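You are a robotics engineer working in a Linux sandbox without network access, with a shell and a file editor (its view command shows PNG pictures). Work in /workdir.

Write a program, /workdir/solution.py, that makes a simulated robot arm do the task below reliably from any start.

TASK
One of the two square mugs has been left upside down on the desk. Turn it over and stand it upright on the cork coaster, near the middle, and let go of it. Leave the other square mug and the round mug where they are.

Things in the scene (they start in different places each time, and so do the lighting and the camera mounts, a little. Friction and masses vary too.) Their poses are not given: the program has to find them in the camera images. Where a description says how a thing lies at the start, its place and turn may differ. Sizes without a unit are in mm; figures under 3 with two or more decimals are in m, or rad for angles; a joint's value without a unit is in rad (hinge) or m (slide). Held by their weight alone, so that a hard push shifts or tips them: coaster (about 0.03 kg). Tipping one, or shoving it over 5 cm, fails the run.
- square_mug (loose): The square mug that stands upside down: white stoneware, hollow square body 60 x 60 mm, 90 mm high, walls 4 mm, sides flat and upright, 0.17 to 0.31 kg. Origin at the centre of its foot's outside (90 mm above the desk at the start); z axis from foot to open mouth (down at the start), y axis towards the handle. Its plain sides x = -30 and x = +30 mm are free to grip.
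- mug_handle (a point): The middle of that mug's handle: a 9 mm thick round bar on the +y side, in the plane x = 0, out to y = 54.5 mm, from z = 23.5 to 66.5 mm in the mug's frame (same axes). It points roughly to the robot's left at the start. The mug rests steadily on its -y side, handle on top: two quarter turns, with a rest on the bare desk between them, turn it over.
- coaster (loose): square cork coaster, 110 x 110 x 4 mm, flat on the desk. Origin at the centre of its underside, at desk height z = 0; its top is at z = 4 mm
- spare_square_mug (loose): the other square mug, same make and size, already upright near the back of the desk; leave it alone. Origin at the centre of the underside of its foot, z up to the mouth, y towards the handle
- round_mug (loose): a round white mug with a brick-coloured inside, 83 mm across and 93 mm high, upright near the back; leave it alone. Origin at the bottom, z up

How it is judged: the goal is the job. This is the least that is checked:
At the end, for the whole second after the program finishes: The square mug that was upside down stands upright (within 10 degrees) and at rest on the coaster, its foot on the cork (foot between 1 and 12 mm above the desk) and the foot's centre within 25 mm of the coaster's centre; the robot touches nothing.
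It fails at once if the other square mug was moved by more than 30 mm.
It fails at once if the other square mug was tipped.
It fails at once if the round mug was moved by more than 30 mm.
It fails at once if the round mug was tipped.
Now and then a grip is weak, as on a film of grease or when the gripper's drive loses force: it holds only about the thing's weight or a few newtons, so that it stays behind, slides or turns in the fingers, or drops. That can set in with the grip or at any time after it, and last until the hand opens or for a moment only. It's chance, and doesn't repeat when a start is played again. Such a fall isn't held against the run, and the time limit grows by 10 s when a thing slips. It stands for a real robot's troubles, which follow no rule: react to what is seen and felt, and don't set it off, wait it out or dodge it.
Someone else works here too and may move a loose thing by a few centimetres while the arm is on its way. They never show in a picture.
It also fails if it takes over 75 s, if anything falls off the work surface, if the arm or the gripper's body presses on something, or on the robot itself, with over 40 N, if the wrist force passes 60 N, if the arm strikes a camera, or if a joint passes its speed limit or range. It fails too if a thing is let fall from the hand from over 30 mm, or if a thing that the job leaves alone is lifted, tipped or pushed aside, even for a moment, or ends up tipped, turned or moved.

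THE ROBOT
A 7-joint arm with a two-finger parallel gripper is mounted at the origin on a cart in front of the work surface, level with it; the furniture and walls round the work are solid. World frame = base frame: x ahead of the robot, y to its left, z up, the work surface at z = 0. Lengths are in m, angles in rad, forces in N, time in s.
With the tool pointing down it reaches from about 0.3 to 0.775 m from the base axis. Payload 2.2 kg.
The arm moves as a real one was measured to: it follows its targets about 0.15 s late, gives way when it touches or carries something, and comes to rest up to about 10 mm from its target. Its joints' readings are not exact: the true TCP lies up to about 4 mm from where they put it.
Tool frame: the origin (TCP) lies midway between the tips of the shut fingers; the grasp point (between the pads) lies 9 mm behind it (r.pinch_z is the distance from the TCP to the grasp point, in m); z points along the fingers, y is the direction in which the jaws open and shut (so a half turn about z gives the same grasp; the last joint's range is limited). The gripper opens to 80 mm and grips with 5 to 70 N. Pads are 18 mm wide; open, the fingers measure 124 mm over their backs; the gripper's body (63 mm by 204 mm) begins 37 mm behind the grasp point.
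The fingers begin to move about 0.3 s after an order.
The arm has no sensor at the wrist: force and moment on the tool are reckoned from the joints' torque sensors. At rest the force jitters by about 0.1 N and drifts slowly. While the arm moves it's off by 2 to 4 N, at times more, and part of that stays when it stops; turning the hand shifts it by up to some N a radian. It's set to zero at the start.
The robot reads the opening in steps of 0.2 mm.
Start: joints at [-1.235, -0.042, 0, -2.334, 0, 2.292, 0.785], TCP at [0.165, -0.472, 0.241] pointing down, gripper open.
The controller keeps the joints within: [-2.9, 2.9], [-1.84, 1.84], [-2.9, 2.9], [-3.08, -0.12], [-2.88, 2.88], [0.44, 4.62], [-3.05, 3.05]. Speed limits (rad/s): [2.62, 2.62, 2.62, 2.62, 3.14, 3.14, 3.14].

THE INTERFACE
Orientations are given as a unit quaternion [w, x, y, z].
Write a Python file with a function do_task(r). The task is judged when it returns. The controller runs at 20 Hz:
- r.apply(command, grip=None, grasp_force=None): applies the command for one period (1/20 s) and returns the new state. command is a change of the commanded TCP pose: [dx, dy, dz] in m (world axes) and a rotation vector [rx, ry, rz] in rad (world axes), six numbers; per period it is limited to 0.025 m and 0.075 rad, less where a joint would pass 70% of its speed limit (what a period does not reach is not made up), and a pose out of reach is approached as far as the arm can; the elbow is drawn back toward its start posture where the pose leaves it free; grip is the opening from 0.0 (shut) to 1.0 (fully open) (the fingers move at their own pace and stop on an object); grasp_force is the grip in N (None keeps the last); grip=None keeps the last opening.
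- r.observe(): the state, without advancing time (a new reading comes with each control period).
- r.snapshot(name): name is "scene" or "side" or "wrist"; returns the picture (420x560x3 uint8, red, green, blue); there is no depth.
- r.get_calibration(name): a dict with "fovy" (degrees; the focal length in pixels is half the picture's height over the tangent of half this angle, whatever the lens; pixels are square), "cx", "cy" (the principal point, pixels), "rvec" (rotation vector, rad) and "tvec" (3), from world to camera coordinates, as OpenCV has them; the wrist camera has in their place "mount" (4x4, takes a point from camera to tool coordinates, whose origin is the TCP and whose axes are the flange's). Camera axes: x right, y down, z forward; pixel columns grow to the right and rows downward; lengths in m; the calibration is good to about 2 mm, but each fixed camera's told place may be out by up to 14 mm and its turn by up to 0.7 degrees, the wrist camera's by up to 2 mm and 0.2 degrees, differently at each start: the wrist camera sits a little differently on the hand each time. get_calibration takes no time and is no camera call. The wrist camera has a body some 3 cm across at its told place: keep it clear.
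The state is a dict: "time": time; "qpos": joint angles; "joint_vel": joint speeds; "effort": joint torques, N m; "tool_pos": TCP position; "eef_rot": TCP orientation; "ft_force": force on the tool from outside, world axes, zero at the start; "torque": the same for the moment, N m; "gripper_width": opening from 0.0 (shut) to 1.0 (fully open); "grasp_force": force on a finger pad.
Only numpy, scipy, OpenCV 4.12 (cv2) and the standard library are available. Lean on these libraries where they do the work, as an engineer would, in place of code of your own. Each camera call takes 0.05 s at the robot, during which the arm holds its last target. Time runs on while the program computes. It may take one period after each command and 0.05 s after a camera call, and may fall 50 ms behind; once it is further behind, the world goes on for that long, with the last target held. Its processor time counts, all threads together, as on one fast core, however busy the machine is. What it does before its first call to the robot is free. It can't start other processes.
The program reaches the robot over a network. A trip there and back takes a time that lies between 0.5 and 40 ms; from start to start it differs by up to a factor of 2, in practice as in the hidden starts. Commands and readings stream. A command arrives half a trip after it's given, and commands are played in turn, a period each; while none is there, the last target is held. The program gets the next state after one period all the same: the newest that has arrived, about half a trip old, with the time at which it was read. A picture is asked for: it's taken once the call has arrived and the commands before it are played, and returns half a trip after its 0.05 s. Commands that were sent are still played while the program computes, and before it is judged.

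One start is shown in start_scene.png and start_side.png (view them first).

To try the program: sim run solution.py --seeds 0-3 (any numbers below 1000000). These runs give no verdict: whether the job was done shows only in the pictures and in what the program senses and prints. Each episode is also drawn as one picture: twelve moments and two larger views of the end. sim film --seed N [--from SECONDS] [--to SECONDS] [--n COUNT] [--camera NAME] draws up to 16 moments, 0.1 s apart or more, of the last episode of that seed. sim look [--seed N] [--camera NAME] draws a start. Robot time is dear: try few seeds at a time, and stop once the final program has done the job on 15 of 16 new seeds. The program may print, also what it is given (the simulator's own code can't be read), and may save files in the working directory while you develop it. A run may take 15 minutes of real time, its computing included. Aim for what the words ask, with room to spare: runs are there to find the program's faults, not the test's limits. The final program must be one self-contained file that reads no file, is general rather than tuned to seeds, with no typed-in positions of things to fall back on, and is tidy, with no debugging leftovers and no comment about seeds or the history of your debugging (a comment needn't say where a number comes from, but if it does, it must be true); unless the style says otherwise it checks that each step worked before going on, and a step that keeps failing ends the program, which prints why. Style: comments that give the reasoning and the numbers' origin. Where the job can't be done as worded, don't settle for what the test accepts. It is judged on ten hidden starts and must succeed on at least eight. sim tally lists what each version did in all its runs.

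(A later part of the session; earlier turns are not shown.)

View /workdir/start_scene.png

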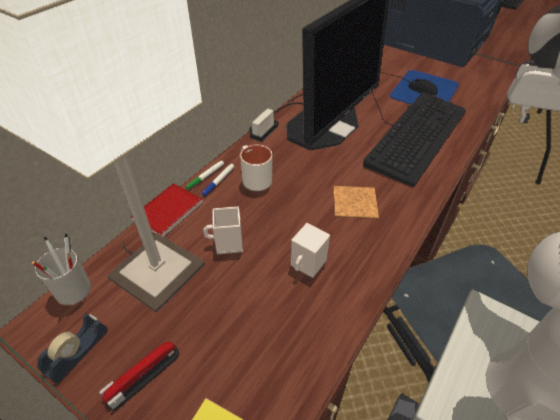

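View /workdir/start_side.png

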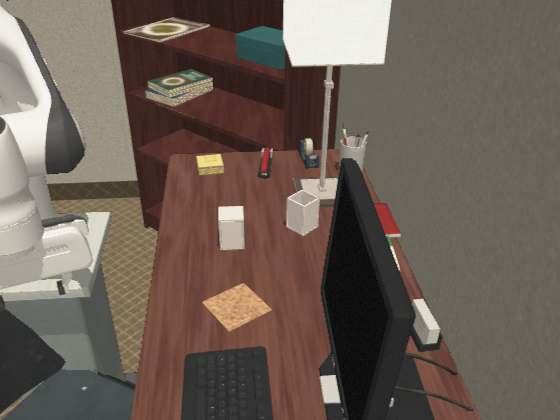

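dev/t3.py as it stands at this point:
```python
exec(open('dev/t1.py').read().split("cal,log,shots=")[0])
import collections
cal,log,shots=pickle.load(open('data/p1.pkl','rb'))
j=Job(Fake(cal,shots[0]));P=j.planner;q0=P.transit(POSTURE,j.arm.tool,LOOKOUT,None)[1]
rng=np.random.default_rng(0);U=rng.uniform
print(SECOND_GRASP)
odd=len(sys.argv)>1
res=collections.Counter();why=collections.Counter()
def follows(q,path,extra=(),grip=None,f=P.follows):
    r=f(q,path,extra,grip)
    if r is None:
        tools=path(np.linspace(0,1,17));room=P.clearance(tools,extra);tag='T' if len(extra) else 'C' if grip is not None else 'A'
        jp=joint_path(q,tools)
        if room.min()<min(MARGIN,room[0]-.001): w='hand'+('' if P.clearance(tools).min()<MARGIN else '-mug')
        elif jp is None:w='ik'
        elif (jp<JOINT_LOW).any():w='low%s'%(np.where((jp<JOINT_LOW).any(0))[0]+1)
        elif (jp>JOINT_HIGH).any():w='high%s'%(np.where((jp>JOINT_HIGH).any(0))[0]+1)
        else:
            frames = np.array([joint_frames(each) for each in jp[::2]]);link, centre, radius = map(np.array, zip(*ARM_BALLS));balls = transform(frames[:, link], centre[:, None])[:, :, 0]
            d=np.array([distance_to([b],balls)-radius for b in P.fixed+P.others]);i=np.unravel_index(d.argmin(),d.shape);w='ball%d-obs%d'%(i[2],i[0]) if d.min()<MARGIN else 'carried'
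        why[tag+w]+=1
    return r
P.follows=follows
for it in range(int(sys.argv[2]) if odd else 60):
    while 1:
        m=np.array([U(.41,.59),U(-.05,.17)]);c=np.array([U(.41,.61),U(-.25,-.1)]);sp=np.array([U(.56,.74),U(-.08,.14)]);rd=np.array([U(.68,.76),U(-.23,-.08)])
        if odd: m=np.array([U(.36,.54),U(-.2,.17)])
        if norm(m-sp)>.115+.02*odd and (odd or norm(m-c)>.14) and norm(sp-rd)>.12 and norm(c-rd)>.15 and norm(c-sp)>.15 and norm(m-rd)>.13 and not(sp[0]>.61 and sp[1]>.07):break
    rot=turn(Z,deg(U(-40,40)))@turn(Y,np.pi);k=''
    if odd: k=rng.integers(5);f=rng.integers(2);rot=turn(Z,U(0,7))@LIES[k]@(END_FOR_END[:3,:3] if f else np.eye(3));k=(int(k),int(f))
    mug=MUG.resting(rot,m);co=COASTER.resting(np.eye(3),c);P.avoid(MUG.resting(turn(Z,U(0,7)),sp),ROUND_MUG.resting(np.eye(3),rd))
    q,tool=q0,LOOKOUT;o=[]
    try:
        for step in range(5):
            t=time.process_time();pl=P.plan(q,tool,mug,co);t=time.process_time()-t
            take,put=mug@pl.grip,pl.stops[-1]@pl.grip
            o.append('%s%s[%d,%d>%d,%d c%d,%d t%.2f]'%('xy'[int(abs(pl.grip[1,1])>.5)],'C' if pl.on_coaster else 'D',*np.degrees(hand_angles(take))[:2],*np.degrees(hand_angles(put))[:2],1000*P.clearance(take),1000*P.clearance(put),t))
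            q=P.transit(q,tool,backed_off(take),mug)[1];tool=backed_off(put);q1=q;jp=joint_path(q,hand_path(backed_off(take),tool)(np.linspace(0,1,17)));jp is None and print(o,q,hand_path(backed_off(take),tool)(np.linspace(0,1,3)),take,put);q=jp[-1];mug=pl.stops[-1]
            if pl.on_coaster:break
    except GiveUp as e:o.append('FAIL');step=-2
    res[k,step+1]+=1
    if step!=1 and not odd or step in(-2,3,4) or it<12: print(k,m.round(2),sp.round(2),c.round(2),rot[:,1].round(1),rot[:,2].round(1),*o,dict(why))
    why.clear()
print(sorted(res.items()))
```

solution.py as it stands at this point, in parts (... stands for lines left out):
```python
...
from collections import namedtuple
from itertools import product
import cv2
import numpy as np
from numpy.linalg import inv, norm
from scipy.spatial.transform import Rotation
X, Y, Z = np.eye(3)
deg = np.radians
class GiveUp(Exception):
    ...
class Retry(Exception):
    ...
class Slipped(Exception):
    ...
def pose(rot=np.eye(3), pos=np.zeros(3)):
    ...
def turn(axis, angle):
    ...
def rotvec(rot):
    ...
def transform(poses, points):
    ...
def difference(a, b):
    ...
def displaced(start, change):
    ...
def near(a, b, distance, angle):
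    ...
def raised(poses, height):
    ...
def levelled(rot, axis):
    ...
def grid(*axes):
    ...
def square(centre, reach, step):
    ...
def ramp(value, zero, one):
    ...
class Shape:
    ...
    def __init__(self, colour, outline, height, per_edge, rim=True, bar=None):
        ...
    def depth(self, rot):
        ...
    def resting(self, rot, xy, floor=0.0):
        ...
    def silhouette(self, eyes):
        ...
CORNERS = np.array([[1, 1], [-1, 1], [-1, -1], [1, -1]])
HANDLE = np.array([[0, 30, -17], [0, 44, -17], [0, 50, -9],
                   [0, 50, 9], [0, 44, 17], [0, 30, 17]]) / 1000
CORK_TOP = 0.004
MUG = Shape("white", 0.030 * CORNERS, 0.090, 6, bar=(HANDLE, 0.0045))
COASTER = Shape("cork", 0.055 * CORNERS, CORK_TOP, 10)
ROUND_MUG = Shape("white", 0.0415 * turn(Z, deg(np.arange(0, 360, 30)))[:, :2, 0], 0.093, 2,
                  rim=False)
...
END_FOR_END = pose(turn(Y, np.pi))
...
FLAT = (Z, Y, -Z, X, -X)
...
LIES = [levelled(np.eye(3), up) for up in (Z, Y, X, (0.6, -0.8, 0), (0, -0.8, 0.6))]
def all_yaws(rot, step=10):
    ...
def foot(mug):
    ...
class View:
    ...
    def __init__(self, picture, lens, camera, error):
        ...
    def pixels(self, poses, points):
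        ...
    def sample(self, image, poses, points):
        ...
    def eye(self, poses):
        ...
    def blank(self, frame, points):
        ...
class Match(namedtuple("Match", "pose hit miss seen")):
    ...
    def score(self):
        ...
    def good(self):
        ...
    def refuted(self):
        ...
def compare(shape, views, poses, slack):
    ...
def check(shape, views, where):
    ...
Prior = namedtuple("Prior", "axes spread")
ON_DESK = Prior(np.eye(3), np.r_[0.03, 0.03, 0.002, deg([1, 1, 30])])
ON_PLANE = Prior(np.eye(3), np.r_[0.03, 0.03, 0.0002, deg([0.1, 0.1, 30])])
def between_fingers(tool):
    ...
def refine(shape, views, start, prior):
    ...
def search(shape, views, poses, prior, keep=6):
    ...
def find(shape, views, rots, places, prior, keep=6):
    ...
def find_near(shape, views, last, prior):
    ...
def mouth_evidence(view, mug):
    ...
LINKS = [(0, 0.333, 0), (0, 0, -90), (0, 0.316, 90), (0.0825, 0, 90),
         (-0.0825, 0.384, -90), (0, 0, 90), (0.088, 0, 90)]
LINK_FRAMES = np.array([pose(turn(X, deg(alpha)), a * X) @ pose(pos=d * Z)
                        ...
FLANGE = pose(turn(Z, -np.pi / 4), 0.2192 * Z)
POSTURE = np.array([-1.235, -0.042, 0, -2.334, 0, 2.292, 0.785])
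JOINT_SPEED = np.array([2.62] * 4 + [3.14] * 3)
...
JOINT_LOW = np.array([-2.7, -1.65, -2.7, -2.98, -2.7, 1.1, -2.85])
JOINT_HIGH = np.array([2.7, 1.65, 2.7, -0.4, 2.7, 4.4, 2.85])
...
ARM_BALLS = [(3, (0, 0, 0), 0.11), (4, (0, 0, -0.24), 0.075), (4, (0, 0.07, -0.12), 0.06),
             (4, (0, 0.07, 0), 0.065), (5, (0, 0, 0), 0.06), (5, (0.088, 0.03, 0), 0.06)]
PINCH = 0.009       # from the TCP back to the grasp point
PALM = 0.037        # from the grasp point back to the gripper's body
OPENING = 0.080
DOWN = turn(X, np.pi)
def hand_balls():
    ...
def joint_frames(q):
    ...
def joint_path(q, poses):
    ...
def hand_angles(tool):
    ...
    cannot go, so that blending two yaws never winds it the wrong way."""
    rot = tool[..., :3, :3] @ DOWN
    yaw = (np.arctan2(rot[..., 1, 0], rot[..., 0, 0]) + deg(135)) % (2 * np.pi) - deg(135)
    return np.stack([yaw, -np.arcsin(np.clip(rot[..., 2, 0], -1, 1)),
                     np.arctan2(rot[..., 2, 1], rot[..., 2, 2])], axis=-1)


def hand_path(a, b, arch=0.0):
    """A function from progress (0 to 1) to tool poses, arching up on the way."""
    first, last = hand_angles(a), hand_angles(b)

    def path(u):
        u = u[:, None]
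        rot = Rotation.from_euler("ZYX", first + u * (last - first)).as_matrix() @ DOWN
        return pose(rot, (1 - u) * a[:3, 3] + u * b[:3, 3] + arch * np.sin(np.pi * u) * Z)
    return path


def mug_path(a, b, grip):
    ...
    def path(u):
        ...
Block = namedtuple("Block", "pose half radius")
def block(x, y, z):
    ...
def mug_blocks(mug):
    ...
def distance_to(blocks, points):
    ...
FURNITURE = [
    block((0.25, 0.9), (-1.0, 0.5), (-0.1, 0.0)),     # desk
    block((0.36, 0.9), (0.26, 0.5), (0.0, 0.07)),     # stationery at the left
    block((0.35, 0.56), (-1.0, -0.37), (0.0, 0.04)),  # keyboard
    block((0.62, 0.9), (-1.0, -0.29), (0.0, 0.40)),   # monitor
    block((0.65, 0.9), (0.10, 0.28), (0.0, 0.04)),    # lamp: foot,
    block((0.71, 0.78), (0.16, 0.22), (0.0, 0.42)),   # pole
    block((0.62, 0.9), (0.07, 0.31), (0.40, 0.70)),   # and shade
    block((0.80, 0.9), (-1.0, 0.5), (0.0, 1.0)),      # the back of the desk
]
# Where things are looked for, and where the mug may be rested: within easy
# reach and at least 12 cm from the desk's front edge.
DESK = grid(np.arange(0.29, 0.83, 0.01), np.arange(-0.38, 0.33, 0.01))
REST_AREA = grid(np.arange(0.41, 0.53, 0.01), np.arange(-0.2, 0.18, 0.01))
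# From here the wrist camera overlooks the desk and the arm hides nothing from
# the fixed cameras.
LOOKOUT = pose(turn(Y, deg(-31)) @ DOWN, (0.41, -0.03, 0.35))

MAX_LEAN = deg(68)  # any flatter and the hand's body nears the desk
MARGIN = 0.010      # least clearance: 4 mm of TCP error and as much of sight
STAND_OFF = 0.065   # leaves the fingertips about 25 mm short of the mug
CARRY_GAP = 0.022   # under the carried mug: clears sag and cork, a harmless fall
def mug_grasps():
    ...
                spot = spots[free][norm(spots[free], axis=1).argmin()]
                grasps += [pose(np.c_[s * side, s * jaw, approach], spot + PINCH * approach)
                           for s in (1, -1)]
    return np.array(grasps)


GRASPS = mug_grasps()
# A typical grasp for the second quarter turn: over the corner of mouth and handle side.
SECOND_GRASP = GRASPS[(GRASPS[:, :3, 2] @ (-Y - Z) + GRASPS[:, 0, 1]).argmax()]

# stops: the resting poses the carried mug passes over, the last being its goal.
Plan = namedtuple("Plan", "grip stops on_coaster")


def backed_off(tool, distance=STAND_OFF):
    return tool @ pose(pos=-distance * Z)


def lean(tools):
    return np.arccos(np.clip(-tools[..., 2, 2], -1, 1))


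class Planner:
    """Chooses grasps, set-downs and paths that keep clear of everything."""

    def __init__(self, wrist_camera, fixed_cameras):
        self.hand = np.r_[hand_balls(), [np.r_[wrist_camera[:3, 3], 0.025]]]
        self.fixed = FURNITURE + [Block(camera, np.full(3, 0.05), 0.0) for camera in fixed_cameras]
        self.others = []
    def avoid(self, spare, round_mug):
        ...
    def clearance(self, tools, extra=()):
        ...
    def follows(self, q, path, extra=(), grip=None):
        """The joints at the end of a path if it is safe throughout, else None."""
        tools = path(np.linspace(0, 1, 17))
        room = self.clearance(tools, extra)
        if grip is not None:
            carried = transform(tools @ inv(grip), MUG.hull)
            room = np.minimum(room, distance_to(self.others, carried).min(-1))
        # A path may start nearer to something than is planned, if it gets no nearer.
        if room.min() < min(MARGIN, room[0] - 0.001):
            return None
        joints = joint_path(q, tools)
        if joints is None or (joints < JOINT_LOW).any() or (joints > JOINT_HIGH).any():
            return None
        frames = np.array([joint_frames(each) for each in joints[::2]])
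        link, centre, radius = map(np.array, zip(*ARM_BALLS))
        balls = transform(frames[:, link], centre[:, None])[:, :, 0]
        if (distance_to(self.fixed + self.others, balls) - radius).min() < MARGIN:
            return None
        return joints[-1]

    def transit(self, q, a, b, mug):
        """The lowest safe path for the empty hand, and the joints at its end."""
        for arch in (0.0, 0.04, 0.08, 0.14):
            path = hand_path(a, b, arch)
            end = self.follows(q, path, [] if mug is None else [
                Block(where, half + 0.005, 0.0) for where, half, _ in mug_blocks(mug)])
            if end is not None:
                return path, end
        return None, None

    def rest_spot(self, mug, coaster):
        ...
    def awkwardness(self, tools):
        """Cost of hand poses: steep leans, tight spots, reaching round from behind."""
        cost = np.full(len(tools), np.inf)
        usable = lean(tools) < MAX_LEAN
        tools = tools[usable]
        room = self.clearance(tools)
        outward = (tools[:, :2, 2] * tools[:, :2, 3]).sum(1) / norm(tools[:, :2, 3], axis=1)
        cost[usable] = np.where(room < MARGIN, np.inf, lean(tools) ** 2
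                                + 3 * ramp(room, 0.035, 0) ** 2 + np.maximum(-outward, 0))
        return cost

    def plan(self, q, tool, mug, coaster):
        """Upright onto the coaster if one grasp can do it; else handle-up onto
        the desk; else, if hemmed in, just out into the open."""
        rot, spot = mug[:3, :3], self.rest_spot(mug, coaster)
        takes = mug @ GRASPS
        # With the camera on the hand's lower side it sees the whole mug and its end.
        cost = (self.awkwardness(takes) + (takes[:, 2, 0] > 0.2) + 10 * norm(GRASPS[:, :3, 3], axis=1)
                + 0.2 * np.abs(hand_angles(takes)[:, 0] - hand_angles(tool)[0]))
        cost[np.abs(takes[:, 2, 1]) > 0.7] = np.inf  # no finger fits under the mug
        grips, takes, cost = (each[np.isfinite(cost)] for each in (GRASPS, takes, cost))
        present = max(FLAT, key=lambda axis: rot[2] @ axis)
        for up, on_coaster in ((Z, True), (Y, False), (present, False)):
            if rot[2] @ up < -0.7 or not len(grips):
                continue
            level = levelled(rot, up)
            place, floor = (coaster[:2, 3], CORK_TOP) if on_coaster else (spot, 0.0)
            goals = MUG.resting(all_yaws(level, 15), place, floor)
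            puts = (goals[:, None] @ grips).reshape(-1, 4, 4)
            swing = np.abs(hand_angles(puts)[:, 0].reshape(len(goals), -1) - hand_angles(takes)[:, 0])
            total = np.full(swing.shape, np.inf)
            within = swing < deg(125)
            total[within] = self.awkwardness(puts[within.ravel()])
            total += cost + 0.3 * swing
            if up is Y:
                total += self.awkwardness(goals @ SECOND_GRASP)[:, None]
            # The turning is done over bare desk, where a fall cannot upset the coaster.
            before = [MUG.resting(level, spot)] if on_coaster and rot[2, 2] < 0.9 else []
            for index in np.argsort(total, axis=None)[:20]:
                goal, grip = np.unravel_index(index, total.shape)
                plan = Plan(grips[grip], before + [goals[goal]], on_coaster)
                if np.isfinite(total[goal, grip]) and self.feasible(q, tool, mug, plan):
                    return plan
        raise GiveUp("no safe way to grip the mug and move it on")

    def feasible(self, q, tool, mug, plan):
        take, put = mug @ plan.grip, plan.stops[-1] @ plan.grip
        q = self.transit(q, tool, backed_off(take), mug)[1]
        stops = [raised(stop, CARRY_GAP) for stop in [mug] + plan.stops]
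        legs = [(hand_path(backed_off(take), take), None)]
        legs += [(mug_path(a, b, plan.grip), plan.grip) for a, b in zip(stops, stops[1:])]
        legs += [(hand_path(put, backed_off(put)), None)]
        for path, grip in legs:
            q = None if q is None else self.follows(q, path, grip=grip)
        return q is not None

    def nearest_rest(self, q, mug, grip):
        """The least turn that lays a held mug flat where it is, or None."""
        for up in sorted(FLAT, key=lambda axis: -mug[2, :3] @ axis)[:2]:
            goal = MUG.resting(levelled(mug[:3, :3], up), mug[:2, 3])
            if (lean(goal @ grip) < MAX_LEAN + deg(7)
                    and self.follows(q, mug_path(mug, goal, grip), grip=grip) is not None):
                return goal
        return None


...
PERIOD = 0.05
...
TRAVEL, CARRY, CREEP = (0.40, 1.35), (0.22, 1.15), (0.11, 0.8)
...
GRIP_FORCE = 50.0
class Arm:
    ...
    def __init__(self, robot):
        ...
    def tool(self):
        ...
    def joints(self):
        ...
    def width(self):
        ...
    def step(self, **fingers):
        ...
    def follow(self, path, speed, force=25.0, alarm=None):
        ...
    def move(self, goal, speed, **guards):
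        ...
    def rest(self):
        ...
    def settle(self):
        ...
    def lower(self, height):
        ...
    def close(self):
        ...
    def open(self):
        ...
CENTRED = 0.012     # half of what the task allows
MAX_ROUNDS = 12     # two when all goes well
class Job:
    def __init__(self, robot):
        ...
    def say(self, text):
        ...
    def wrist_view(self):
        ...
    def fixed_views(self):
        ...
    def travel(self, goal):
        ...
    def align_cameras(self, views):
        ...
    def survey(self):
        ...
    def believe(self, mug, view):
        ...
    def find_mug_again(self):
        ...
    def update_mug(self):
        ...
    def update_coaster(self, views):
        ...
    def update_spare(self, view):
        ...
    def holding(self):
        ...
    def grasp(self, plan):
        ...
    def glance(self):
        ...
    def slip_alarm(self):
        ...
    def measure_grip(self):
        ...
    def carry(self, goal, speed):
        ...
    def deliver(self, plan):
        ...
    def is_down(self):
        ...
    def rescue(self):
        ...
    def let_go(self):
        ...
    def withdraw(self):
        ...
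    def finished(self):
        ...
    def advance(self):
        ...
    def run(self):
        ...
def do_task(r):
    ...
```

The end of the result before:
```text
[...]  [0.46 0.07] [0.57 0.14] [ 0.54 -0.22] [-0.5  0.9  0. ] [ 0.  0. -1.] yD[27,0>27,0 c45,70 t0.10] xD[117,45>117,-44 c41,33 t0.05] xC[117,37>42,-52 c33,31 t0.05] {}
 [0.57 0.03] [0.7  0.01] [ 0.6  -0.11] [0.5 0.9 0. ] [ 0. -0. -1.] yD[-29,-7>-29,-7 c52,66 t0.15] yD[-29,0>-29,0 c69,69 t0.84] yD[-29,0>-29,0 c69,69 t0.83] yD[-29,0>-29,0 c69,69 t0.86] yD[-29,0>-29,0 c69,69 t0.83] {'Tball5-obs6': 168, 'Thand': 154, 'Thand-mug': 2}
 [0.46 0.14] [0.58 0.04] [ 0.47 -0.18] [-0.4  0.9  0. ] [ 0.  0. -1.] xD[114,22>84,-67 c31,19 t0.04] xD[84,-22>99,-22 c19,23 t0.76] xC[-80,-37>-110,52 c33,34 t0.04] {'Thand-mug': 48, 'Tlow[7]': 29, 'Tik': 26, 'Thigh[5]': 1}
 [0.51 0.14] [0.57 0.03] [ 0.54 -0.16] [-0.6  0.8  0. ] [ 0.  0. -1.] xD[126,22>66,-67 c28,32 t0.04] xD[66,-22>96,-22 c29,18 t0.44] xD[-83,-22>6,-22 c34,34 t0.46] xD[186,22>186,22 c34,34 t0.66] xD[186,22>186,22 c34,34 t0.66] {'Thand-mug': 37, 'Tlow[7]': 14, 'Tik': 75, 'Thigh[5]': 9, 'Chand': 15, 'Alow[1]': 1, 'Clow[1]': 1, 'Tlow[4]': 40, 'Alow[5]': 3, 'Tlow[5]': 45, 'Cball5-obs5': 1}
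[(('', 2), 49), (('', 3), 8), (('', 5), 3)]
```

```bash
cd /workdir; python3 - <<'E'
s=open('solution.py').read()
def rep(a,b):
    global s
    assert s.count(a)==1,a
    s=s.replace(a,b)
rep('''def hand_path(a, b, arch=0.0):
    """A function from progress (0 to 1) to tool poses, arching up on the way."""''','''def hand_path(a, b, bow=(0, 0, 0)):
    """A function from progress (0 to 1) to tool poses, off the straight line by
    `bow` at half way."""''')
rep("+ arch * np.sin(np.pi * u) * Z)","+ np.sin(np.pi * u) * bow)")
rep('''        """The lowest safe path for the empty hand, and the joints at its end."""
        for arch in (0.0, 0.04, 0.08, 0.14):
            path = hand_path(a, b, arch)
            end = self.follows(q, path, [] if mug is None else [
                Block(where, half + 0.005, 0.0) for where, half, _ in mug_blocks(mug)])
''','''        """A safe path for the empty hand, and the joints at its end: straight,
        arching over the mug, or swerving towards the robot, clear of the lamp."""
        loose = [] if mug is None else [Block(where, half + 0.005, 0.0)
                                        for where, half, _ in mug_blocks(mug)]
        for back, up in ((0, 0), (0, 0.06), (0.07, -0.04), (0, 0.12), (0.12, -0.06), (0.06, 0.08)):
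            path = hand_path(a, b, up * Z - back * X)
            end = self.follows(q, path, loose)
''')
rep('''# A typical grasp for the second quarter turn: over the corner of mouth and handle side.
SECOND_GRASP = GRASPS[(GRASPS[:, :3, 2] @ (-Y - Z) + GRASPS[:, 0, 1]).argmax()]
''','''

def next_grasp(up):
    """A typical grasp for the next quarter turn of a mug lying with `up` on top:
    over the edge between the top face and the one that is to come up."""
    then_up = Y if up @ Z < 0 else Z
    return GRASPS[(-GRASPS[:, :3, 2] @ (up + then_up) - 0.01 * GRASPS[:, :3, 0] @ up).argmax()]

''')
a=s.index("        rot, spot = mug[:3, :3], self.rest_spot(mug, coaster)");b=s.index("    def nearest_rest")
s=s[:a]+'''        rot, spot = mug[:3, :3], self.rest_spot(mug, coaster)
        takes = mug @ GRASPS
        # With the camera on the hand's lower side it sees the whole mug and its
        # end; a grip near the middle and across the plain sides is the surest.
        cost = (self.awkwardness(takes) + (takes[:, 2, 0] > 0.2)
                + 10 * norm(GRASPS[:, :3, 3], axis=1) + 0.5 * np.abs(GRASPS[:, 1, 1])
                + 0.2 * np.abs(hand_angles(takes)[:, 0] - hand_angles(tool)[0]))
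        cost[np.abs(takes[:, 2, 1]) > 0.7] = np.inf  # no finger fits under the mug
        grips, takes, cost = (each[np.isfinite(cost)] for each in (GRASPS, takes, cost))
        present = max(FLAT, key=lambda axis: rot[2] @ axis)
        for up, on_coaster in ((Z, True), (Y, False), (present, False)):
            if rot[2] @ up < -0.7 or not len(grips):
                continue
            level = levelled(rot, up)
            place, floor = (coaster[:2, 3], CORK_TOP) if on_coaster else (spot, 0.0)
            goals = MUG.resting(all_yaws(level, 15), place, floor)
            puts = goals @ grips[:, None]
            swing = np.abs(hand_angles(puts)[..., 0] - hand_angles(takes)[:, None, 0])
            total = np.where(swing < deg(125), cost[:, None] + 0.3 * swing, np.inf)
            total[np.isfinite(total)] += self.awkwardness(puts[np.isfinite(total)])
            if up is not Z:
                # Leave it lying so that the next grasp comes from the left and
                # a little from the front, where there is most room.
                following = goals @ next_grasp(up)
                total += (np.minimum(self.awkwardness(following), 5)
                          + 0.5 * np.abs(hand_angles(following)[:, 0] - deg(100)))
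            # The turning is done over bare desk, where a fall cannot upset the coaster.
            before = [MUG.resting(level, spot)] if on_coaster and rot[2, 2] < 0.9 else []
            for i in best_of(total.min(1), 8):
                at_mug = self.reach(q, tool, mug, grips[i])
                for k in best_of(total[i], 0 if at_mug is None else 6):
                    plan = Plan(grips[i], before + [goals[k]], on_coaster)
                    if self.can_deliver(at_mug, mug, plan):
                        return plan
        raise GiveUp("no safe way to grip the mug and move it on")

    def reach(self, q, tool, mug, grip):
        """The joints with the hand round the mug, or None if it cannot get there."""
        take = mug @ grip
        q = self.transit(q, tool, backed_off(take), mug)[1]
        return None if q is None else self.follows(q, hand_path(backed_off(take), take))

    def can_deliver(self, q, mug, plan):
        stops = [raised(stop, CARRY_GAP) for stop in [mug] + plan.stops]
        for a, b in zip(stops, stops[1:]):
            q = self.follows(q, mug_path(a, b, plan.grip), grip=plan.grip)
            if q is None:
                return False
        put = plan.stops[-1] @ plan.grip
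        return self.follows(q, hand_path(put, backed_off(put))) is not None

'''+s[b:]
rep('''class Planner:''','''def best_of(costs, count):
    return [i for i in np.argsort(costs)[:count] if np.isfinite(costs[i])]


class Planner:''')
open('solution.py','w').write(s)
E
sed -i '/SECOND_GRASP/d; s/else 60/else 120/; s/or it<12/or it<3/' dev/t3.py; python3 dev/t3.py;python3 dev/t3.py odd 150
```

```text
import 0.800545298 260
 [0.51 0.16] [ 0.71 -0.07] [ 0.57 -0.25] [-0.5  0.9  0. ] [ 0.  0. -1.] xD[119,22>44,-67 c27,32 t0.04] xD[44,22>134,22 c34,34 t0.55] xC[134,37>14,-52 c32,23 t0.04] {'Thand-mug': 19, 'Tball5-obs6': 7, 'Cik': 24, 'Tball5-obs5': 5, 'Thand': 6, 'Tball4-obs6': 1}
 [0.46 0.04] [0.68 0.06] [ 0.42 -0.23] [-0.6  0.8  0. ] [ 0.  0. -1.] xD[129,45>99,-45 c46,33 t0.06] xC[99,37>54,-52 c33,34 t0.05] {}
 [ 0.48 -0.01] [0.61 0.07] [ 0.43 -0.16] [0.2 1.  0. ] [ 0. -0. -1.] xD[79,22>94,-67 c16,20 t0.03] xC[94,37>64,-52 c33,51 t0.05] {'Thand-mug': 2}
 [0.52 0.15] [0.65 0.01] [ 0.5  -0.11] [-0.6  0.8  0. ] [ 0.  0. -1.] xD[125,22>35,-67 c27,32 t0.04] xD[35,22>155,22 c33,34 t0.51] xC[155,37>50,-52 c33,51 t0.07] {'Thand-mug': 22, 'Cik': 24, 'Tik': 11, 'Tball5-obs6': 2, 'Tball5-obs5': 2, 'Tball3-obs6': 1, 'Chand': 2}
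 [0.43 0.11] [0.56 0.11] [ 0.6 -0.1] [0.5 0.9 0. ] [ 0. -0. -1.] xD[61,-7>106,-7 c26,62 t0.11] xD[106,45>106,-45 c43,33 t0.05] xC[106,37>46,-52 c33,42 t0.06] {'Ahand': 1}
 [0.49 0.15] [ 0.67 -0.07] [ 0.42 -0.14] [-0.4  0.9  0. ] [ 0.  0. -1.] xD[110,22>35,-67 c29,32 t0.04] xD[35,22>155,22 c34,34 t0.45] xC[155,37>65,-52 c33,51 t0.05] {'Thand-mug': 18, 'Tball5-obs6': 4, 'Cik': 12, 'Tik': 5, 'Tball5-obs5': 4, 'Thand': 12, 'Tball3-obs6': 1}
 [0.5  0.17] [0.7  0.03] [ 0.45 -0.11] [-0.2  1.   0. ] [ 0.  0. -1.] xD[102,22>42,-67 c29,32 t0.04] xD[42,22>132,22 c34,34 t0.48] xC[132,37>72,-52 c33,51 t0.04] {'Thand-mug': 19, 'Cik': 18, 'Tball5-obs6': 6, 'Tball5-obs5': 7, 'Thand': 6, 'Tball4-obs6': 1}
 [ 0.51 -0.03] [0.65 0.01] [ 0.49 -0.24] [0.5 0.9 0. ] [ 0. -0. -1.] xD[59,0>89,0 c32,52 t0.17] xD[89,45>89,-45 c46,33 t0.05] xC[89,37>59,-52 c33,32 t0.05] {'Tball5-obs6': 5, 'Tlow[4]': 1}
 [ 0.52 -0.02] [0.59 0.11] [ 0.56 -0.21] [-0.5  0.8  0. ] [ 0.  0. -1.] xD[-58,7>-73,7 c29,64 t0.12] xD[106,45>106,-45 c29,33 t0.09] xC[106,37>31,-52 c30,33 t0.05] {'Thand-mug': 6, 'Tball5-obs6': 4}
 [0.54 0.15] [0.71 0.05] [ 0.48 -0.21] [0.6 0.8 0. ] [ 0. -0. -1.] xD[55,0>130,0 c39,52 t0.41] xD[130,45>130,-44 c31,33 t0.05] xC[130,37>55,-52 c33,46 t0.04] {'Tball5-obs6': 17, 'Thand': 19}
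['xD[85,29>40,-60 c18,31 t0.11]'] [ 0.3793  0.598   0.1036 -1.7204 -0.5401  1.9579  0.0715] [[[ 0.0728  0.9965 -0.042   0.5752]
  [ 0.863  -0.0841 -0.4982  0.2043]
  [-0.5     0.     -0.866   0.1255]
  [ 0.      0.      0.      1.    ]]

 [[ 0.4434  0.8884  0.1188  0.5019]
  [ 0.8582 -0.459   0.2299  0.1262]
  [ 0.2588  0.     -0.9659  0.0993]
  [ 0.      0.      0.      1.    ]]

 [[ 0.382   0.6451  0.6617  0.4285]
  [ 0.3226 -0.7641  0.5587  0.0481]
  [ 0.866   0.     -0.5     0.0731]
  [ 0.      0.      0.      1.    ]]] [[ 0.0728  0.9965 -0.042   0.5725]
 [ 0.863  -0.0841 -0.4982  0.1719]
 [-0.5     0.     -0.866   0.0692]
 [ 0.      0.      0.      1.    ]] [[ 0.382   0.6451  0.6617  0.4715]
 [ 0.3226 -0.7641  0.5587  0.0844]
 [ 0.866  -0.     -0.5     0.0406]
 [ 0.      0.      0.      1.    ]]
import 0.757921643 260
(0, 0) [ 0.41 -0.04] [ 0.69 -0.04] [ 0.58 -0.24] [ 1. -0.  0.] [0. 0. 1.] xC[-1,7>103,7 c54,24 t0.20] {'Alow[7]': 1}
(1, 1) [ 0.47 -0.07] [ 0.73 -0.  ] [ 0.51 -0.12] [-0. -0.  1.] [-1. -0. -0.] xD[1,22>-73,22 c34,34 t0.44] xC[106,37>76,-52 c33,51 t0.05] {'Tik': 47, 'Tlow[4]': 1, 'Thand-mug': 2}
(3, 0) [0.4  0.15] [0.58 0.05] [ 0.49 -0.22] [ 0.2 -0.6 -0.8] [0.9 0.3 0. ] FAIL {}
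['xD[193,29>88,-60 c54,30 t0.33]'] [-0.1562  0.1224 -0.3248 -2.938  -0.8805  3.6321 -2.1708] [[[-0.8409 -0.2389  0.4855  0.3819]
  [-0.2069  0.971   0.1195 -0.0506]
  [-0.5     0.     -0.866   0.1155]
  [ 0.      0.      0.      1.    ]]

 [[-0.7541  0.6249 -0.2021  0.4002]
  [ 0.6036  0.7807  0.1617 -0.0806]
  [ 0.2588  0.     -0.9659  0.0934]
  [ 0.      0.      0.      1.    ]]

 [[ 0.0103  0.9998  0.0178  0.4186]
  [ 0.4999 -0.0205  0.8658 -0.1105]
  [ 0.866   0.     -0.5     0.0712]
  [ 0.      0.      0.      1.    ]]] [[-0.8409 -0.2389  0.4855  0.4135]
 [-0.2069  0.971   0.1195 -0.0429]
 [-0.5     0.     -0.866   0.0592]
 [ 0.      0.      0.      1.    ]] [[ 0.0103  0.9998  0.0178  0.4197]
 [ 0.4999 -0.0205  0.8658 -0.0542]
 [ 0.866  -0.     -0.5     0.0387]
 [ 0.      0.      0.      1.    ]]
Traceback (most recent call last):
  File "/workdir/dev/t3.py", line 37, in <module>
    q=P.transit(q,tool,backed_off(take),mug)[1];tool=backed_off(put);q1=q;jp=joint_path(q,hand_path(backed_off(take),tool)(np.linspace(0,1,17)));jp is None and print(o,q,hand_path(backed_off(take),tool)(np.linspace(0,1,3)),take,put);q=jp[-1];mug=pl.stops[-1]
                                                                                                                                                                                                                                           ~~^^^^
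TypeError: 'NoneType' object is not subscriptable
Traceback (most recent call last):
  File "/workdir/dev/t3.py", line 37, in <module>
    q=P.transit(q,tool,backed_off(take),mug)[1];tool=backed_off(put);q1=q;jp=joint_path(q,hand_path(backed_off(take),tool)(np.linspace(0,1,17)));jp is None and print(o,q,hand_path(backed_off(take),tool)(np.linspace(0,1,3)),take,put);q=jp[-1];mug=pl.stops[-1]
                                                                                                                                                                                                                                           ~~^^^^
TypeError: 'NoneType' object is not subscriptable
```

```bash
cd /workdir; cat > dev/t4.py <<'E'
from solution import *
np.set_printoptions(precision=3,suppress=True,linewidth=200)
q=np.array([ 0.3793 , 0.598 ,  0.1036, -1.7204, -0.5401,  1.9579,  0.0715])
mk=lambda a,p:pose(Rotation.from_euler('ZYX',a,degrees=True).as_matrix()@DOWN,p)
for T in hand_path(mk([85,30,0],[.575,.204,.125]),mk([40,-60,0],[.4285,.048,.073]))(np.linspace(0,1,17)):
    j=joint_path(q,[T]);print(j)
    if j is None:
        frames=joint_frames(q);tool=frames[6]@FLANGE;axes = frames[:, :3, 2];J= np.c_[np.cross(axes, tool[:3, 3] - frames[:, :3, 3]), axes].T;print(np.linalg.svd(J)[1],difference(T,tool));break
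    q=j[0]
E
PYTHONPATH=. python3 dev/t4.py
```

```text
Traceback (most recent call last):
  File "/workdir/dev/t4.py", line 1, in <module>
    from solution import *
  File "/workdir/solution.py", line 18, in <module>
    import cv2
ModuleNotFoundError: No module named 'cv2'
```

```bash
cd /workdir; sed -i '1i import sys;sys.path.insert(0,".")' dev/t4.py; python3 dev/t4.py
```

```text
[[ 0.4    0.597  0.078 -1.722 -0.525  1.963  0.066]]
[[ 0.365  0.539  0.072 -1.819 -0.451  2.071  0.059]]
[[ 0.327  0.484  0.07  -1.917 -0.376  2.182  0.043]]
[[ 0.285  0.434  0.073 -2.014 -0.297  2.295  0.017]]
[[ 0.239  0.388  0.082 -2.109 -0.209  2.411 -0.024]]
[[ 0.186  0.349  0.102 -2.202 -0.107  2.527 -0.083]]
[[ 0.122  0.316  0.139 -2.29   0.021  2.642 -0.169]]
[[ 0.038  0.291  0.204 -2.371  0.187  2.752 -0.294]]
[[-0.081  0.277  0.317 -2.439  0.411  2.851 -0.474]]
[[-0.25   0.281  0.489 -2.485  0.7    2.933 -0.723]]
[[-0.465  0.312  0.706 -2.503  1.043  2.996 -1.041]]
[[-0.691  0.378  0.914 -2.492  1.418  3.042 -1.428]]
[[-0.861  0.448  1.028 -2.469  1.8    3.037 -1.856]]
None
[1.987 1.539 1.262 0.337 0.153 0.063] [-0.009 -0.01  -0.003  0.075 -0.063 -0.049]
```

```bash
cd /workdir; python3 - <<'E'
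s=open('solution.py').read()
def rep(a,b):
    global s
    assert s.count(a)==1,a
    s=s.replace(a,b)
rep("REST_AREA = grid(np.arange(0.41, 0.53, 0.01), np.arange(-0.2, 0.18, 0.01))","REST_AREA = grid(np.arange(0.40, 0.53, 0.01), np.arange(-0.2, 0.10, 0.01))")
rep('''"""Cost of hand poses: steep leans, tight spots, reaching round from behind."""''','''"""Cost of hand poses: steep leans, tight spots, and leaning towards the
        robot (an awkward reach) or away from it (which straightens the wrist)."""''')
rep("+ np.maximum(-outward, 0))","+ np.abs(outward - 0.1))")
rep("""        if joints is None or (joints < JOINT_LOW).any() or (joints > JOINT_HIGH).any():
            return None
""","""        if joints is None or (joints < JOINT_LOW).any() or (joints > JOINT_HIGH).any():
            return None
        if np.abs(np.diff(joints, axis=0)).max() > 0.35:  # a straight wrist whips round
            return None
""")
open('solution.py','w').write(s)
s=open('dev/t3.py').read()
a=s.index("            q=P.transit(q,tool,backed");b=s.index("            if pl.on_coaster:break")
s=s[:a]+"""            q=P.reach(q,tool,mug,pl.grip);st=[raised(x,CARRY_GAP) for x in [mug]+pl.stops]
            for a,b in zip(st,st[1:]): q=P.follows(q,mug_path(a,b,pl.grip),grip=pl.grip)
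            tool=backed_off(put);q=P.follows(q,hand_path(put,tool));mug=pl.stops[-1]
"""+s[b:]
open('dev/t3.py','w').write(s)
E
python3 dev/t3.py;python3 dev/t3.py odd 150 | grep -v '^(3'
```

```text
import 0.842621547 260
 [0.51 0.16] [ 0.71 -0.07] [ 0.57 -0.25] [-0.5  0.9  0. ] [ 0.  0. -1.] xD[119,29>134,-59 c18,19 t0.04] xC[134,37>14,-52 c32,23 t0.06] {'Chand': 1}
 [0.46 0.04] [0.68 0.06] [ 0.42 -0.23] [-0.6  0.8  0. ] [ 0.  0. -1.] xD[129,45>99,-45 c46,33 t0.09] xC[99,37>54,-52 c33,34 t0.06] {}
 [ 0.48 -0.01] [0.61 0.07] [ 0.43 -0.16] [0.2 1.  0. ] [ 0. -0. -1.] xD[79,22>94,-67 c16,20 t0.03] xC[94,37>64,-52 c33,51 t0.06] {'Thand-mug': 2}
 [0.52 0.15] [0.65 0.01] [ 0.5  -0.11] [-0.6  0.8  0. ] [ 0.  0. -1.] xD[125,22>50,-67 c27,32 t0.04] xD[50,22>140,22 c34,34 t0.64] xC[140,37>65,-52 c32,51 t0.06] {'Thand-mug': 17, 'Tcarried': 4, 'Cik': 12, 'Ccarried': 18, 'Tball5-obs6': 1, 'Tlow[7]': 6, 'Thand': 7}
 [0.43 0.11] [0.56 0.11] [ 0.6 -0.1] [0.5 0.9 0. ] [ 0. -0. -1.] xD[61,-7>106,-7 c26,61 t0.13] xD[106,45>106,-45 c46,33 t0.06] xC[106,37>46,-52 c33,42 t0.07] {'Ahand': 1}
 [0.49 0.15] [ 0.67 -0.07] [ 0.42 -0.14] [-0.4  0.9  0. ] [ 0.  0. -1.] xD[110,22>50,-67 c29,32 t0.04] xD[50,22>140,22 c34,34 t0.51] xC[140,37>65,-52 c32,51 t0.04] {'Thand-mug': 20, 'Tcarried': 7, 'Tball5-obs6': 4, 'Cik': 12, 'Tlow[7]': 6, 'Thand': 7}
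 [0.5  0.17] [0.7  0.03] [ 0.45 -0.11] [-0.2  1.   0. ] [ 0.  0. -1.] xD[102,22>42,-67 c29,32 t0.05] xD[42,22>132,22 c34,34 t0.47] xC[132,37>72,-52 c33,51 t0.04] {'Ahand': 1, 'Thand-mug': 24, 'Tcarried': 6, 'Tball5-obs6': 7, 'Cik': 6, 'Tball5-obs5': 7, 'Thand': 6, 'Tball4-obs6': 1}
 [ 0.51 -0.03] [0.65 0.01] [ 0.49 -0.24] [0.5 0.9 0. ] [ 0. -0. -1.] xD[59,0>89,0 c32,52 t0.21] xD[89,45>89,-45 c46,33 t0.06] xC[89,37>59,-52 c33,32 t0.05] {'Tball5-obs6': 5, 'Tlow[4]': 1}
 [ 0.52 -0.02] [0.59 0.11] [ 0.56 -0.21] [-0.5  0.8  0. ] [ 0.  0. -1.] xD[-58,7>-73,7 c29,64 t0.13] xD[106,37>91,-52 c34,31 t0.09] xC[91,29>31,-60 c33,39 t0.04] {'Aball5-obs3': 2, 'Cball5-obs3': 1}
 [0.54 0.15] [0.71 0.05] [ 0.48 -0.21] [0.6 0.8 0. ] [ 0. -0. -1.] xD[55,0>130,0 c39,52 t0.42] xD[130,45>130,-44 c31,33 t0.05] xC[130,37>55,-52 c33,46 t0.04] {'Tball5-obs6': 17, 'Thand': 19}
 [0.51 0.14] [ 0.61 -0.05] [ 0.51 -0.18] [-0.2  1.   0. ] [ 0.  0. -1.] xD[104,22>44,-67 c32,32 t0.04] xD[44,22>134,22 c34,34 t0.52] xC[134,45>59,-45 c14,51 t0.39] {'Thand-mug': 23, 'Tcarried': 12, 'Tball5-obs6': 4, 'Cik': 18, 'Thand': 6, 'Tball3-obs6': 1, 'Tball4-obs6': 1, 'Chand': 29, 'Clow[7]': 1}
 [0.49 0.14] [ 0.73 -0.02] [ 0.43 -0.12] [0.4 0.9 0. ] [ 0. -0. -1.] xD[64,22>49,-67 c32,32 t0.04] xD[49,22>139,22 c34,34 t0.48] xC[139,37>64,-52 c32,51 t0.04] {'Thand-mug': 20, 'Tcarried': 6, 'Tball5-obs6': 5, 'Cik': 12, 'Thand': 7, 'Tlow[7]': 6}
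 [0.57 0.01] [0.68 0.06] [ 0.41 -0.14] [0.5 0.9 0. ] [ 0. -0. -1.] xD[59,0>104,0 c34,52 t0.17] xD[104,45>104,-44 c46,33 t0.05] xC[104,37>59,-52 c33,51 t0.05] {'Tball5-obs6': 4, 'Thand': 2}
 [0.44 0.11] [0.58 0.07] [ 0.54 -0.19] [-0.3  1.   0. ] [ 0.  0. -1.] xD[-74,-52>-44,37 c26,28 t0.04] xD[-44,22>-59,22 c34,28 t0.56] xC[120,37>15,-52 c33,51 t0.08] {'Thand-mug': 4, 'Chand': 33, 'Thand': 3, 'Clow[1]': 3, 'Alow[1]': 1}
 [0.46 0.07] [0.57 0.14] [ 0.54 -0.22] [-0.5  0.9  0. ] [ 0.  0. -1.] yD[27,-7>12,-7 c45,66 t0.10] xD[102,45>102,-44 c34,33 t0.05] xC[102,37>42,-52 c33,31 t0.05] {}
 [0.53 0.12] [ 0.71 -0.  ] [ 0.43 -0.23] [-0.2  1.   0. ] [ 0.  0. -1.] xD[100,22>40,-67 c39,20 t0.05] xD[40,-22>130,-22 c34,34 t0.57] xC[130,37>55,-52 c33,32 t0.04] {'Ahand': 1, 'Thand-mug': 27, 'Tball5-obs5': 11, 'Tball5-obs6': 8, 'Thand': 12, 'Tcarried': 8, 'Tik': 4, 'Tball3-obs6': 1, 'Tlow[7]': 1}
 [0.57 0.03] [0.7  0.01] [ 0.6  -0.11] [0.5 0.9 0. ] [ 0. -0. -1.] xD[60,-7>105,-7 c24,64 t0.11] xD[105,45>105,-44 c46,33 t0.06] xC[105,45>45,-45 c30,40 t0.06] {'Ahand': 1}
 [0.46 0.14] [0.58 0.04] [ 0.47 -0.18] [-0.4  0.9  0. ] [ 0.  0. -1.] xD[114,22>54,-67 c32,32 t0.04] xD[54,22>129,22 c33,34 t0.52] xC[129,37>54,-52 c33,51 t0.05] {'Thand-mug': 18, 'Ccarried': 24, 'Tcarried': 3, 'Ahand': 1, 'Tlow[4 7]': 6, 'Tik': 3, 'Thand': 1, 'Chand': 1}
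 [0.51 0.14] [0.57 0.03] [ 0.54 -0.16] [-0.6  0.8  0. ] [ 0.  0. -1.] xD[126,29>51,-60 c24,31 t0.04] xD[51,22>126,22 c22,34 t0.55] xC[126,45>51,-45 c15,40 t0.42] {'Tcarried': 8, 'Thand-mug': 14, 'Ccarried': 24, 'Ahand': 1, 'Tlow[7]': 3, 'Tik': 4, 'Tlow[4 7]': 2, 'Chand': 27}
 [0.51 0.13] [ 0.64 -0.01] [ 0.44 -0.24] [0.2 1.  0. ] [ 0. -0. -1.] xD[79,22>49,-67 c32,32 t0.04] xD[49,22>139,22 c34,34 t0.53] xC[139,37>64,-52 c32,37 t0.04] {'Thand-mug': 21, 'Tcarried': 9, 'Ccarried': 6, 'Cik': 12, 'Tball5-obs6': 2, 'Thand': 7, 'Tlow[7]': 6}
 [0.57 0.15] [0.63 0.03] [ 0.58 -0.21] [-0.2  1.   0. ] [ 0.  0. -1.] xD[102,22>42,-67 c29,32 t0.04] xD[42,22>132,22 c34,34 t0.50] xC[132,45>12,-45 c22,32 t0.10] {'Thand-mug': 21, 'Tcarried': 15, 'Cik': 12, 'Tik': 1, 'Thand': 6, 'Clow[7]': 6, 'Chand': 4}
 [0.57 0.16] [ 0.67 -0.05] [ 0.54 -0.19] [0.2 1.  0. ] [ 0. -0. -1.] xD[-102,-45>-132,45 c18,30 t0.19] xD[-132,22>-132,22 c34,34 t0.47] xD[-132,22>-132,22 c34,34 t0.44] xD[-132,22>-132,22 c34,34 t0.44] xD[-132,22>-132,22 c34,34 t0.44] {'Tball5-obs6': 45, 'Thand': 24, 'Thand-mug': 84, 'Tball3-obs6': 4, 'Tball5-obs5': 5, 'Thigh[7]': 48}
 [0.44 0.16] [0.56 0.01] [ 0.53 -0.23] [-0.2  1.   0. ] [ 0.  0. -1.] xD[104,22>44,-67 c29,32 t0.04] xD[44,22>119,22 c25,34 t0.53] xC[119,44>44,-45 c17,38 t0.36] {'Thand-mug': 21, 'Tcarried': 12, 'Tlow[4]': 4, 'Ccarried': 12, 'Thand': 6, 'Clow[7]': 6, 'Chand': 25}
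 [0.49 0.16] [ 0.58 -0.04] [ 0.52 -0.19] [0.6 0.8 0. ] [ 0. -0. -1.] xD[50,-7>125,-7 c37,54 t0.45] xD[125,45>125,-45 c35,33 t0.06] xC[125,45>65,-45 c15,27 t0.39] {'Tball5-obs6': 16, 'Tlow[4]': 4, 'Thigh[7]': 10, 'Chand': 27}
 [0.46 0.15] [ 0.59 -0.01] [ 0.45 -0.12] [-0.5  0.9  0. ] [ 0.  0. -1.] xD[117,22>42,-67 c28,32 t0.04] xD[42,22>132,22 c34,34 t0.49] xC[132,37>57,-52 c33,51 t0.06] {'Thand-mug': 22, 'Tcarried': 13, 'Tlow[4]': 5, 'Ccarried': 6, 'Thand': 6, 'Clow[7]': 6, 'Chand': 2}
 [0.5  0.16] [0.65 0.06] [ 0.43 -0.19] [-0.5  0.8  0. ] [ 0.  0. -1.] xD[122,22>47,-67 c27,32 t0.04] xD[47,22>137,22 c33,34 t0.56] xC[137,37>62,-52 c32,51 t0.04] {'Thand-mug': 21, 'Tcarried': 11, 'Cik': 18, 'Ccarried': 6, 'Tball5-obs6': 1, 'Thand': 6, 'Tlow[7]': 3}
 [ 0.59 -0.02] [0.7  0.03] [ 0.46 -0.14] [0.4 0.9 0. ] [ 0. -0. -1.] xD[66,-7>96,-7 c29,54 t0.10] xD[96,45>96,-45 c46,33 t0.06] xC[96,37>66,-52 c33,51 t0.05] {}
 [0.5  0.13] [ 0.73 -0.03] [ 0.45 -0.22] [0.2 1.  0. ] [ 0. -0. -1.] xD[75,22>45,-67 c31,32 t0.04] xD[45,22>135,22 c34,34 t0.47] xC[135,37>60,-52 c32,43 t0.04] {'Thand-mug': 24, 'Tcarried': 11, 'Tball5-obs6': 7, 'Cik': 6, 'Thand': 6, 'Tlow[7]': 3}
 [0.57 0.11] [0.69 0.04] [ 0.48 -0.22] [0.4 0.9 0. ] [ 0. -0. -1.] FAIL {'Thand': 26, 'Tball5-obs6': 35, 'Tlow[4]': 6, 'Thigh[7]': 4, 'Tik': 1}
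 [0.57 0.07] [ 0.62 -0.04] [ 0.43 -0.12] [0.3 1.  0. ] [ 0. -0. -1.] FAIL {'Thand': 44, 'Tball5-obs6': 33, 'Tlow[4]': 5, 'Thigh[7]': 11, 'Tik': 3}
 [0.46 0.16] [0.59 0.02] [ 0.5  -0.13] [-0.2  1.   0. ] [ 0.  0. -1.] xD[103,22>43,-67 c29,32 t0.04] xD[43,22>133,22 c34,34 t0.51] xC[133,45>73,-45 c14,62 t0.42] {'Thand-mug': 21, 'Tcarried': 14, 'Tlow[4]': 2, 'Cik': 12, 'Thand': 6, 'Clow[7]': 6, 'Chand': 30}
 [0.56 0.07] [ 0.61 -0.03] [ 0.42 -0.2 ] [-0.4  0.9  0. ] [ 0.  0. -1.] xD[111,45>156,-45 c33,28 t0.05] xD[156,22>156,22 c34,34 t0.49] xD[156,22>156,22 c34,34 t0.57] xD[156,22>156,22 c34,34 t0.57] xD[156,22>156,22 c34,34 t0.56] {'Tcarried': 11, 'Tball5-obs6': 14, 'Thand-mug': 14, 'Ccarried': 150, 'Tik': 3}
 [0.51 0.16] [0.63 0.03] [ 0.49 -0.19] [0.1 1.  0. ] [ 0. -0. -1.] xD[84,22>39,-67 c29,32 t0.04] xD[39,22>129,22 c34,34 t0.47] xC[129,37>69,-52 c33,51 t0.04] {'Thand-mug': 25, 'Tcarried': 17, 'Cik': 12, 'Tik': 4}
 [0.58 0.15] [ 0.59 -0.01] [ 0.42 -0.18] [0.3 1.  0. ] [ 0. -0. -1.] FAIL {'Tball5-obs6': 28, 'Tlow[4]': 5, 'Thand': 5, 'Thigh[7]': 10}
[(('', -1), 3), (('', 2), 89), (('', 3), 26), (('', 5), 2)]
import 0.8867011410000001 260
(0, 0) [ 0.41 -0.04] [ 0.69 -0.04] [ 0.58 -0.24] [ 1. -0.  0.] [0. 0. 1.] xC[-1,7>103,7 c54,24 t0.19] {}
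(1, 1) [ 0.47 -0.07] [ 0.73 -0.  ] [ 0.51 -0.12] [-0. -0.  1.] [-1. -0. -0.] xD[1,22>-73,22 c34,34 t0.49] xC[106,37>76,-52 c33,51 t0.06] {'Tik': 43, 'Cball5-obs3': 3, 'Chand': 1, 'Tlow[4]': 1, 'Thand-mug': 2}
(4, 1) [0.41 0.07] [0.65 0.05] [ 0.58 -0.2 ] [-0.  -0.6 -0.8] [ 0.   0.8 -0.6] xD[-90,30>29,-22 c57,56 t0.11] xD[29,0>104,0 c52,52 t0.59] xD[104,45>119,-45 c30,33 t0.05] xC[119,37>14,-52 c33,35 t0.06] {'Chigh[7]': 4, 'Tik': 23, 'Thand-mug': 13, 'Ccarried': 12}
(1, 0) [0.51 0.13] [ 0.58 -0.05] [ 0.54 -0.22] [-0.  0.  1.] [ 1.  -0.3  0. ] xD[-17,22>12,22 c34,34 t0.57] xD[12,22>132,22 c34,34 t0.47] xD[132,22>132,22 c34,34 t0.43] xD[132,22>132,22 c34,34 t0.43] xD[132,22>132,22 c34,34 t0.42] {'Tball5-obs6': 23, 'Thand': 27, 'Cik': 18, 'Tball3-obs6': 18, 'Thand-mug': 21, 'Tik': 4, 'Chigh[6]': 12, 'Tball5-obs5': 3, 'Chand': 69, 'Clow[7]': 3, 'Ahand': 3, 'Thigh[7]': 6}
(2, 0) [0.51 0.16] [0.58 0.03] [ 0.61 -0.24] [ 0.8 -0.6  0. ] [0.6 0.8 0. ] yD[56,7>131,7 c11,38 t0.03] yD[131,14>131,14 c37,37 t0.06] yD[131,14>131,14 c37,37 t0.06] yD[131,14>131,14 c37,37 t0.06] yD[131,14>131,14 c37,37 t0.06] {}
(4, 1) [0.37 0.02] [0.56 0.01] [ 0.42 -0.17] [-0.3 -0.5 -0.8] [ 0.4  0.7 -0.6] xD[57,-8>-2,45 c73,30 t0.29] xD[-2,-7>-62,-7 c54,54 t0.52] xD[117,45>132,-44 c27,21 t0.06] xC[132,45>57,-45 c14,67 t0.40] {'Cik': 7, 'Thigh[7]': 10, 'Tlow[4]': 12, 'Ccarried': 11, 'Thand-mug': 19, 'Alow[5]': 1, 'Tcarried': 2, 'Tball5-obs6': 1, 'Clow[5]': 1, 'Tik': 12, 'Thand': 2, 'Chand': 24}
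(1, 0) [ 0.45 -0.14] [0.6  0.13] [ 0.53 -0.11] [-0.  0.  1.] [ 0.3 -0.9  0. ] xD[108,22>213,22 c34,34 t0.57] xD[213,22>213,22 c34,34 t0.36] xD[213,22>213,22 c34,34 t0.37] xD[213,22>213,22 c34,34 t0.36] xD[213,22>213,22 c34,34 t0.37] {'Chigh[7]': 48, 'Thand-mug': 88, 'Tik': 63, 'Tcarried': 1, 'Thigh[6]': 20, 'Tlow[5]': 20}
(4, 1) [ 0.37 -0.1 ] [ 0.74 -0.02] [ 0.56 -0.12] [ 0.4 -0.5 -0.8] [-0.5  0.6 -0.6] xD[-51,15>23,-37 c63,51 t0.30] FAIL {'Cik': 7, 'Tlow[4]': 9, 'Tik': 37, 'Tlow[2 4]': 1, 'Ccarried': 2, 'Chigh[7]': 2, 'Thand-mug': 31, 'Tlow[5]': 34, 'Thigh[7]': 1, 'Tcarried': 1}
(1, 0) [0.42 0.16] [ 0.66 -0.05] [ 0.57 -0.24] [-0. -0.  1.] [0.8 0.6 0. ] FAIL {'Tik': 80, 'Tcarried': 2, 'Tlow[4]': 14}
(1, 0) [0.39 0.16] [0.59 0.01] [ 0.49 -0.19] [-0.  0.  1.] [ 0.5 -0.9  0. ] xD[-62,22>-77,22 c34,34 t0.55] xD[-77,22>-77,22 c34,34 t0.58] xD[-77,22>-77,22 c34,34 t0.60] xD[-77,22>-77,22 c34,34 t0.58] xD[-77,22>-77,22 c34,34 t0.57] {'Chigh[7]': 240}
[(((0, 0), 1), 22), (((0, 1), 2), 11), (((0, 1), 3), 10), (((1, 0), -1), 1), (((1, 0), 1), 7), (((1, 0), 2), 5), (((1, 0), 5), 3), (((1, 1), 1), 3), (((1, 1), 2), 10), (((2, 0), 1), 6), (((2, 0), 2), 5), (((2, 0), 5), 1), (((2, 1), 1), 5), (((2, 1), 2), 5), (((3, 0), -1), 11), (((3, 0), 1), 3), (((3, 1), -1), 8), (((3, 1), 1), 1), (((4, 0), 1), 11), (((4, 0), 2), 2), (((4, 1), -1), 1), (((4, 1), 1), 4), (((4, 1), 3), 13), (((4, 1), 4), 2)]
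```

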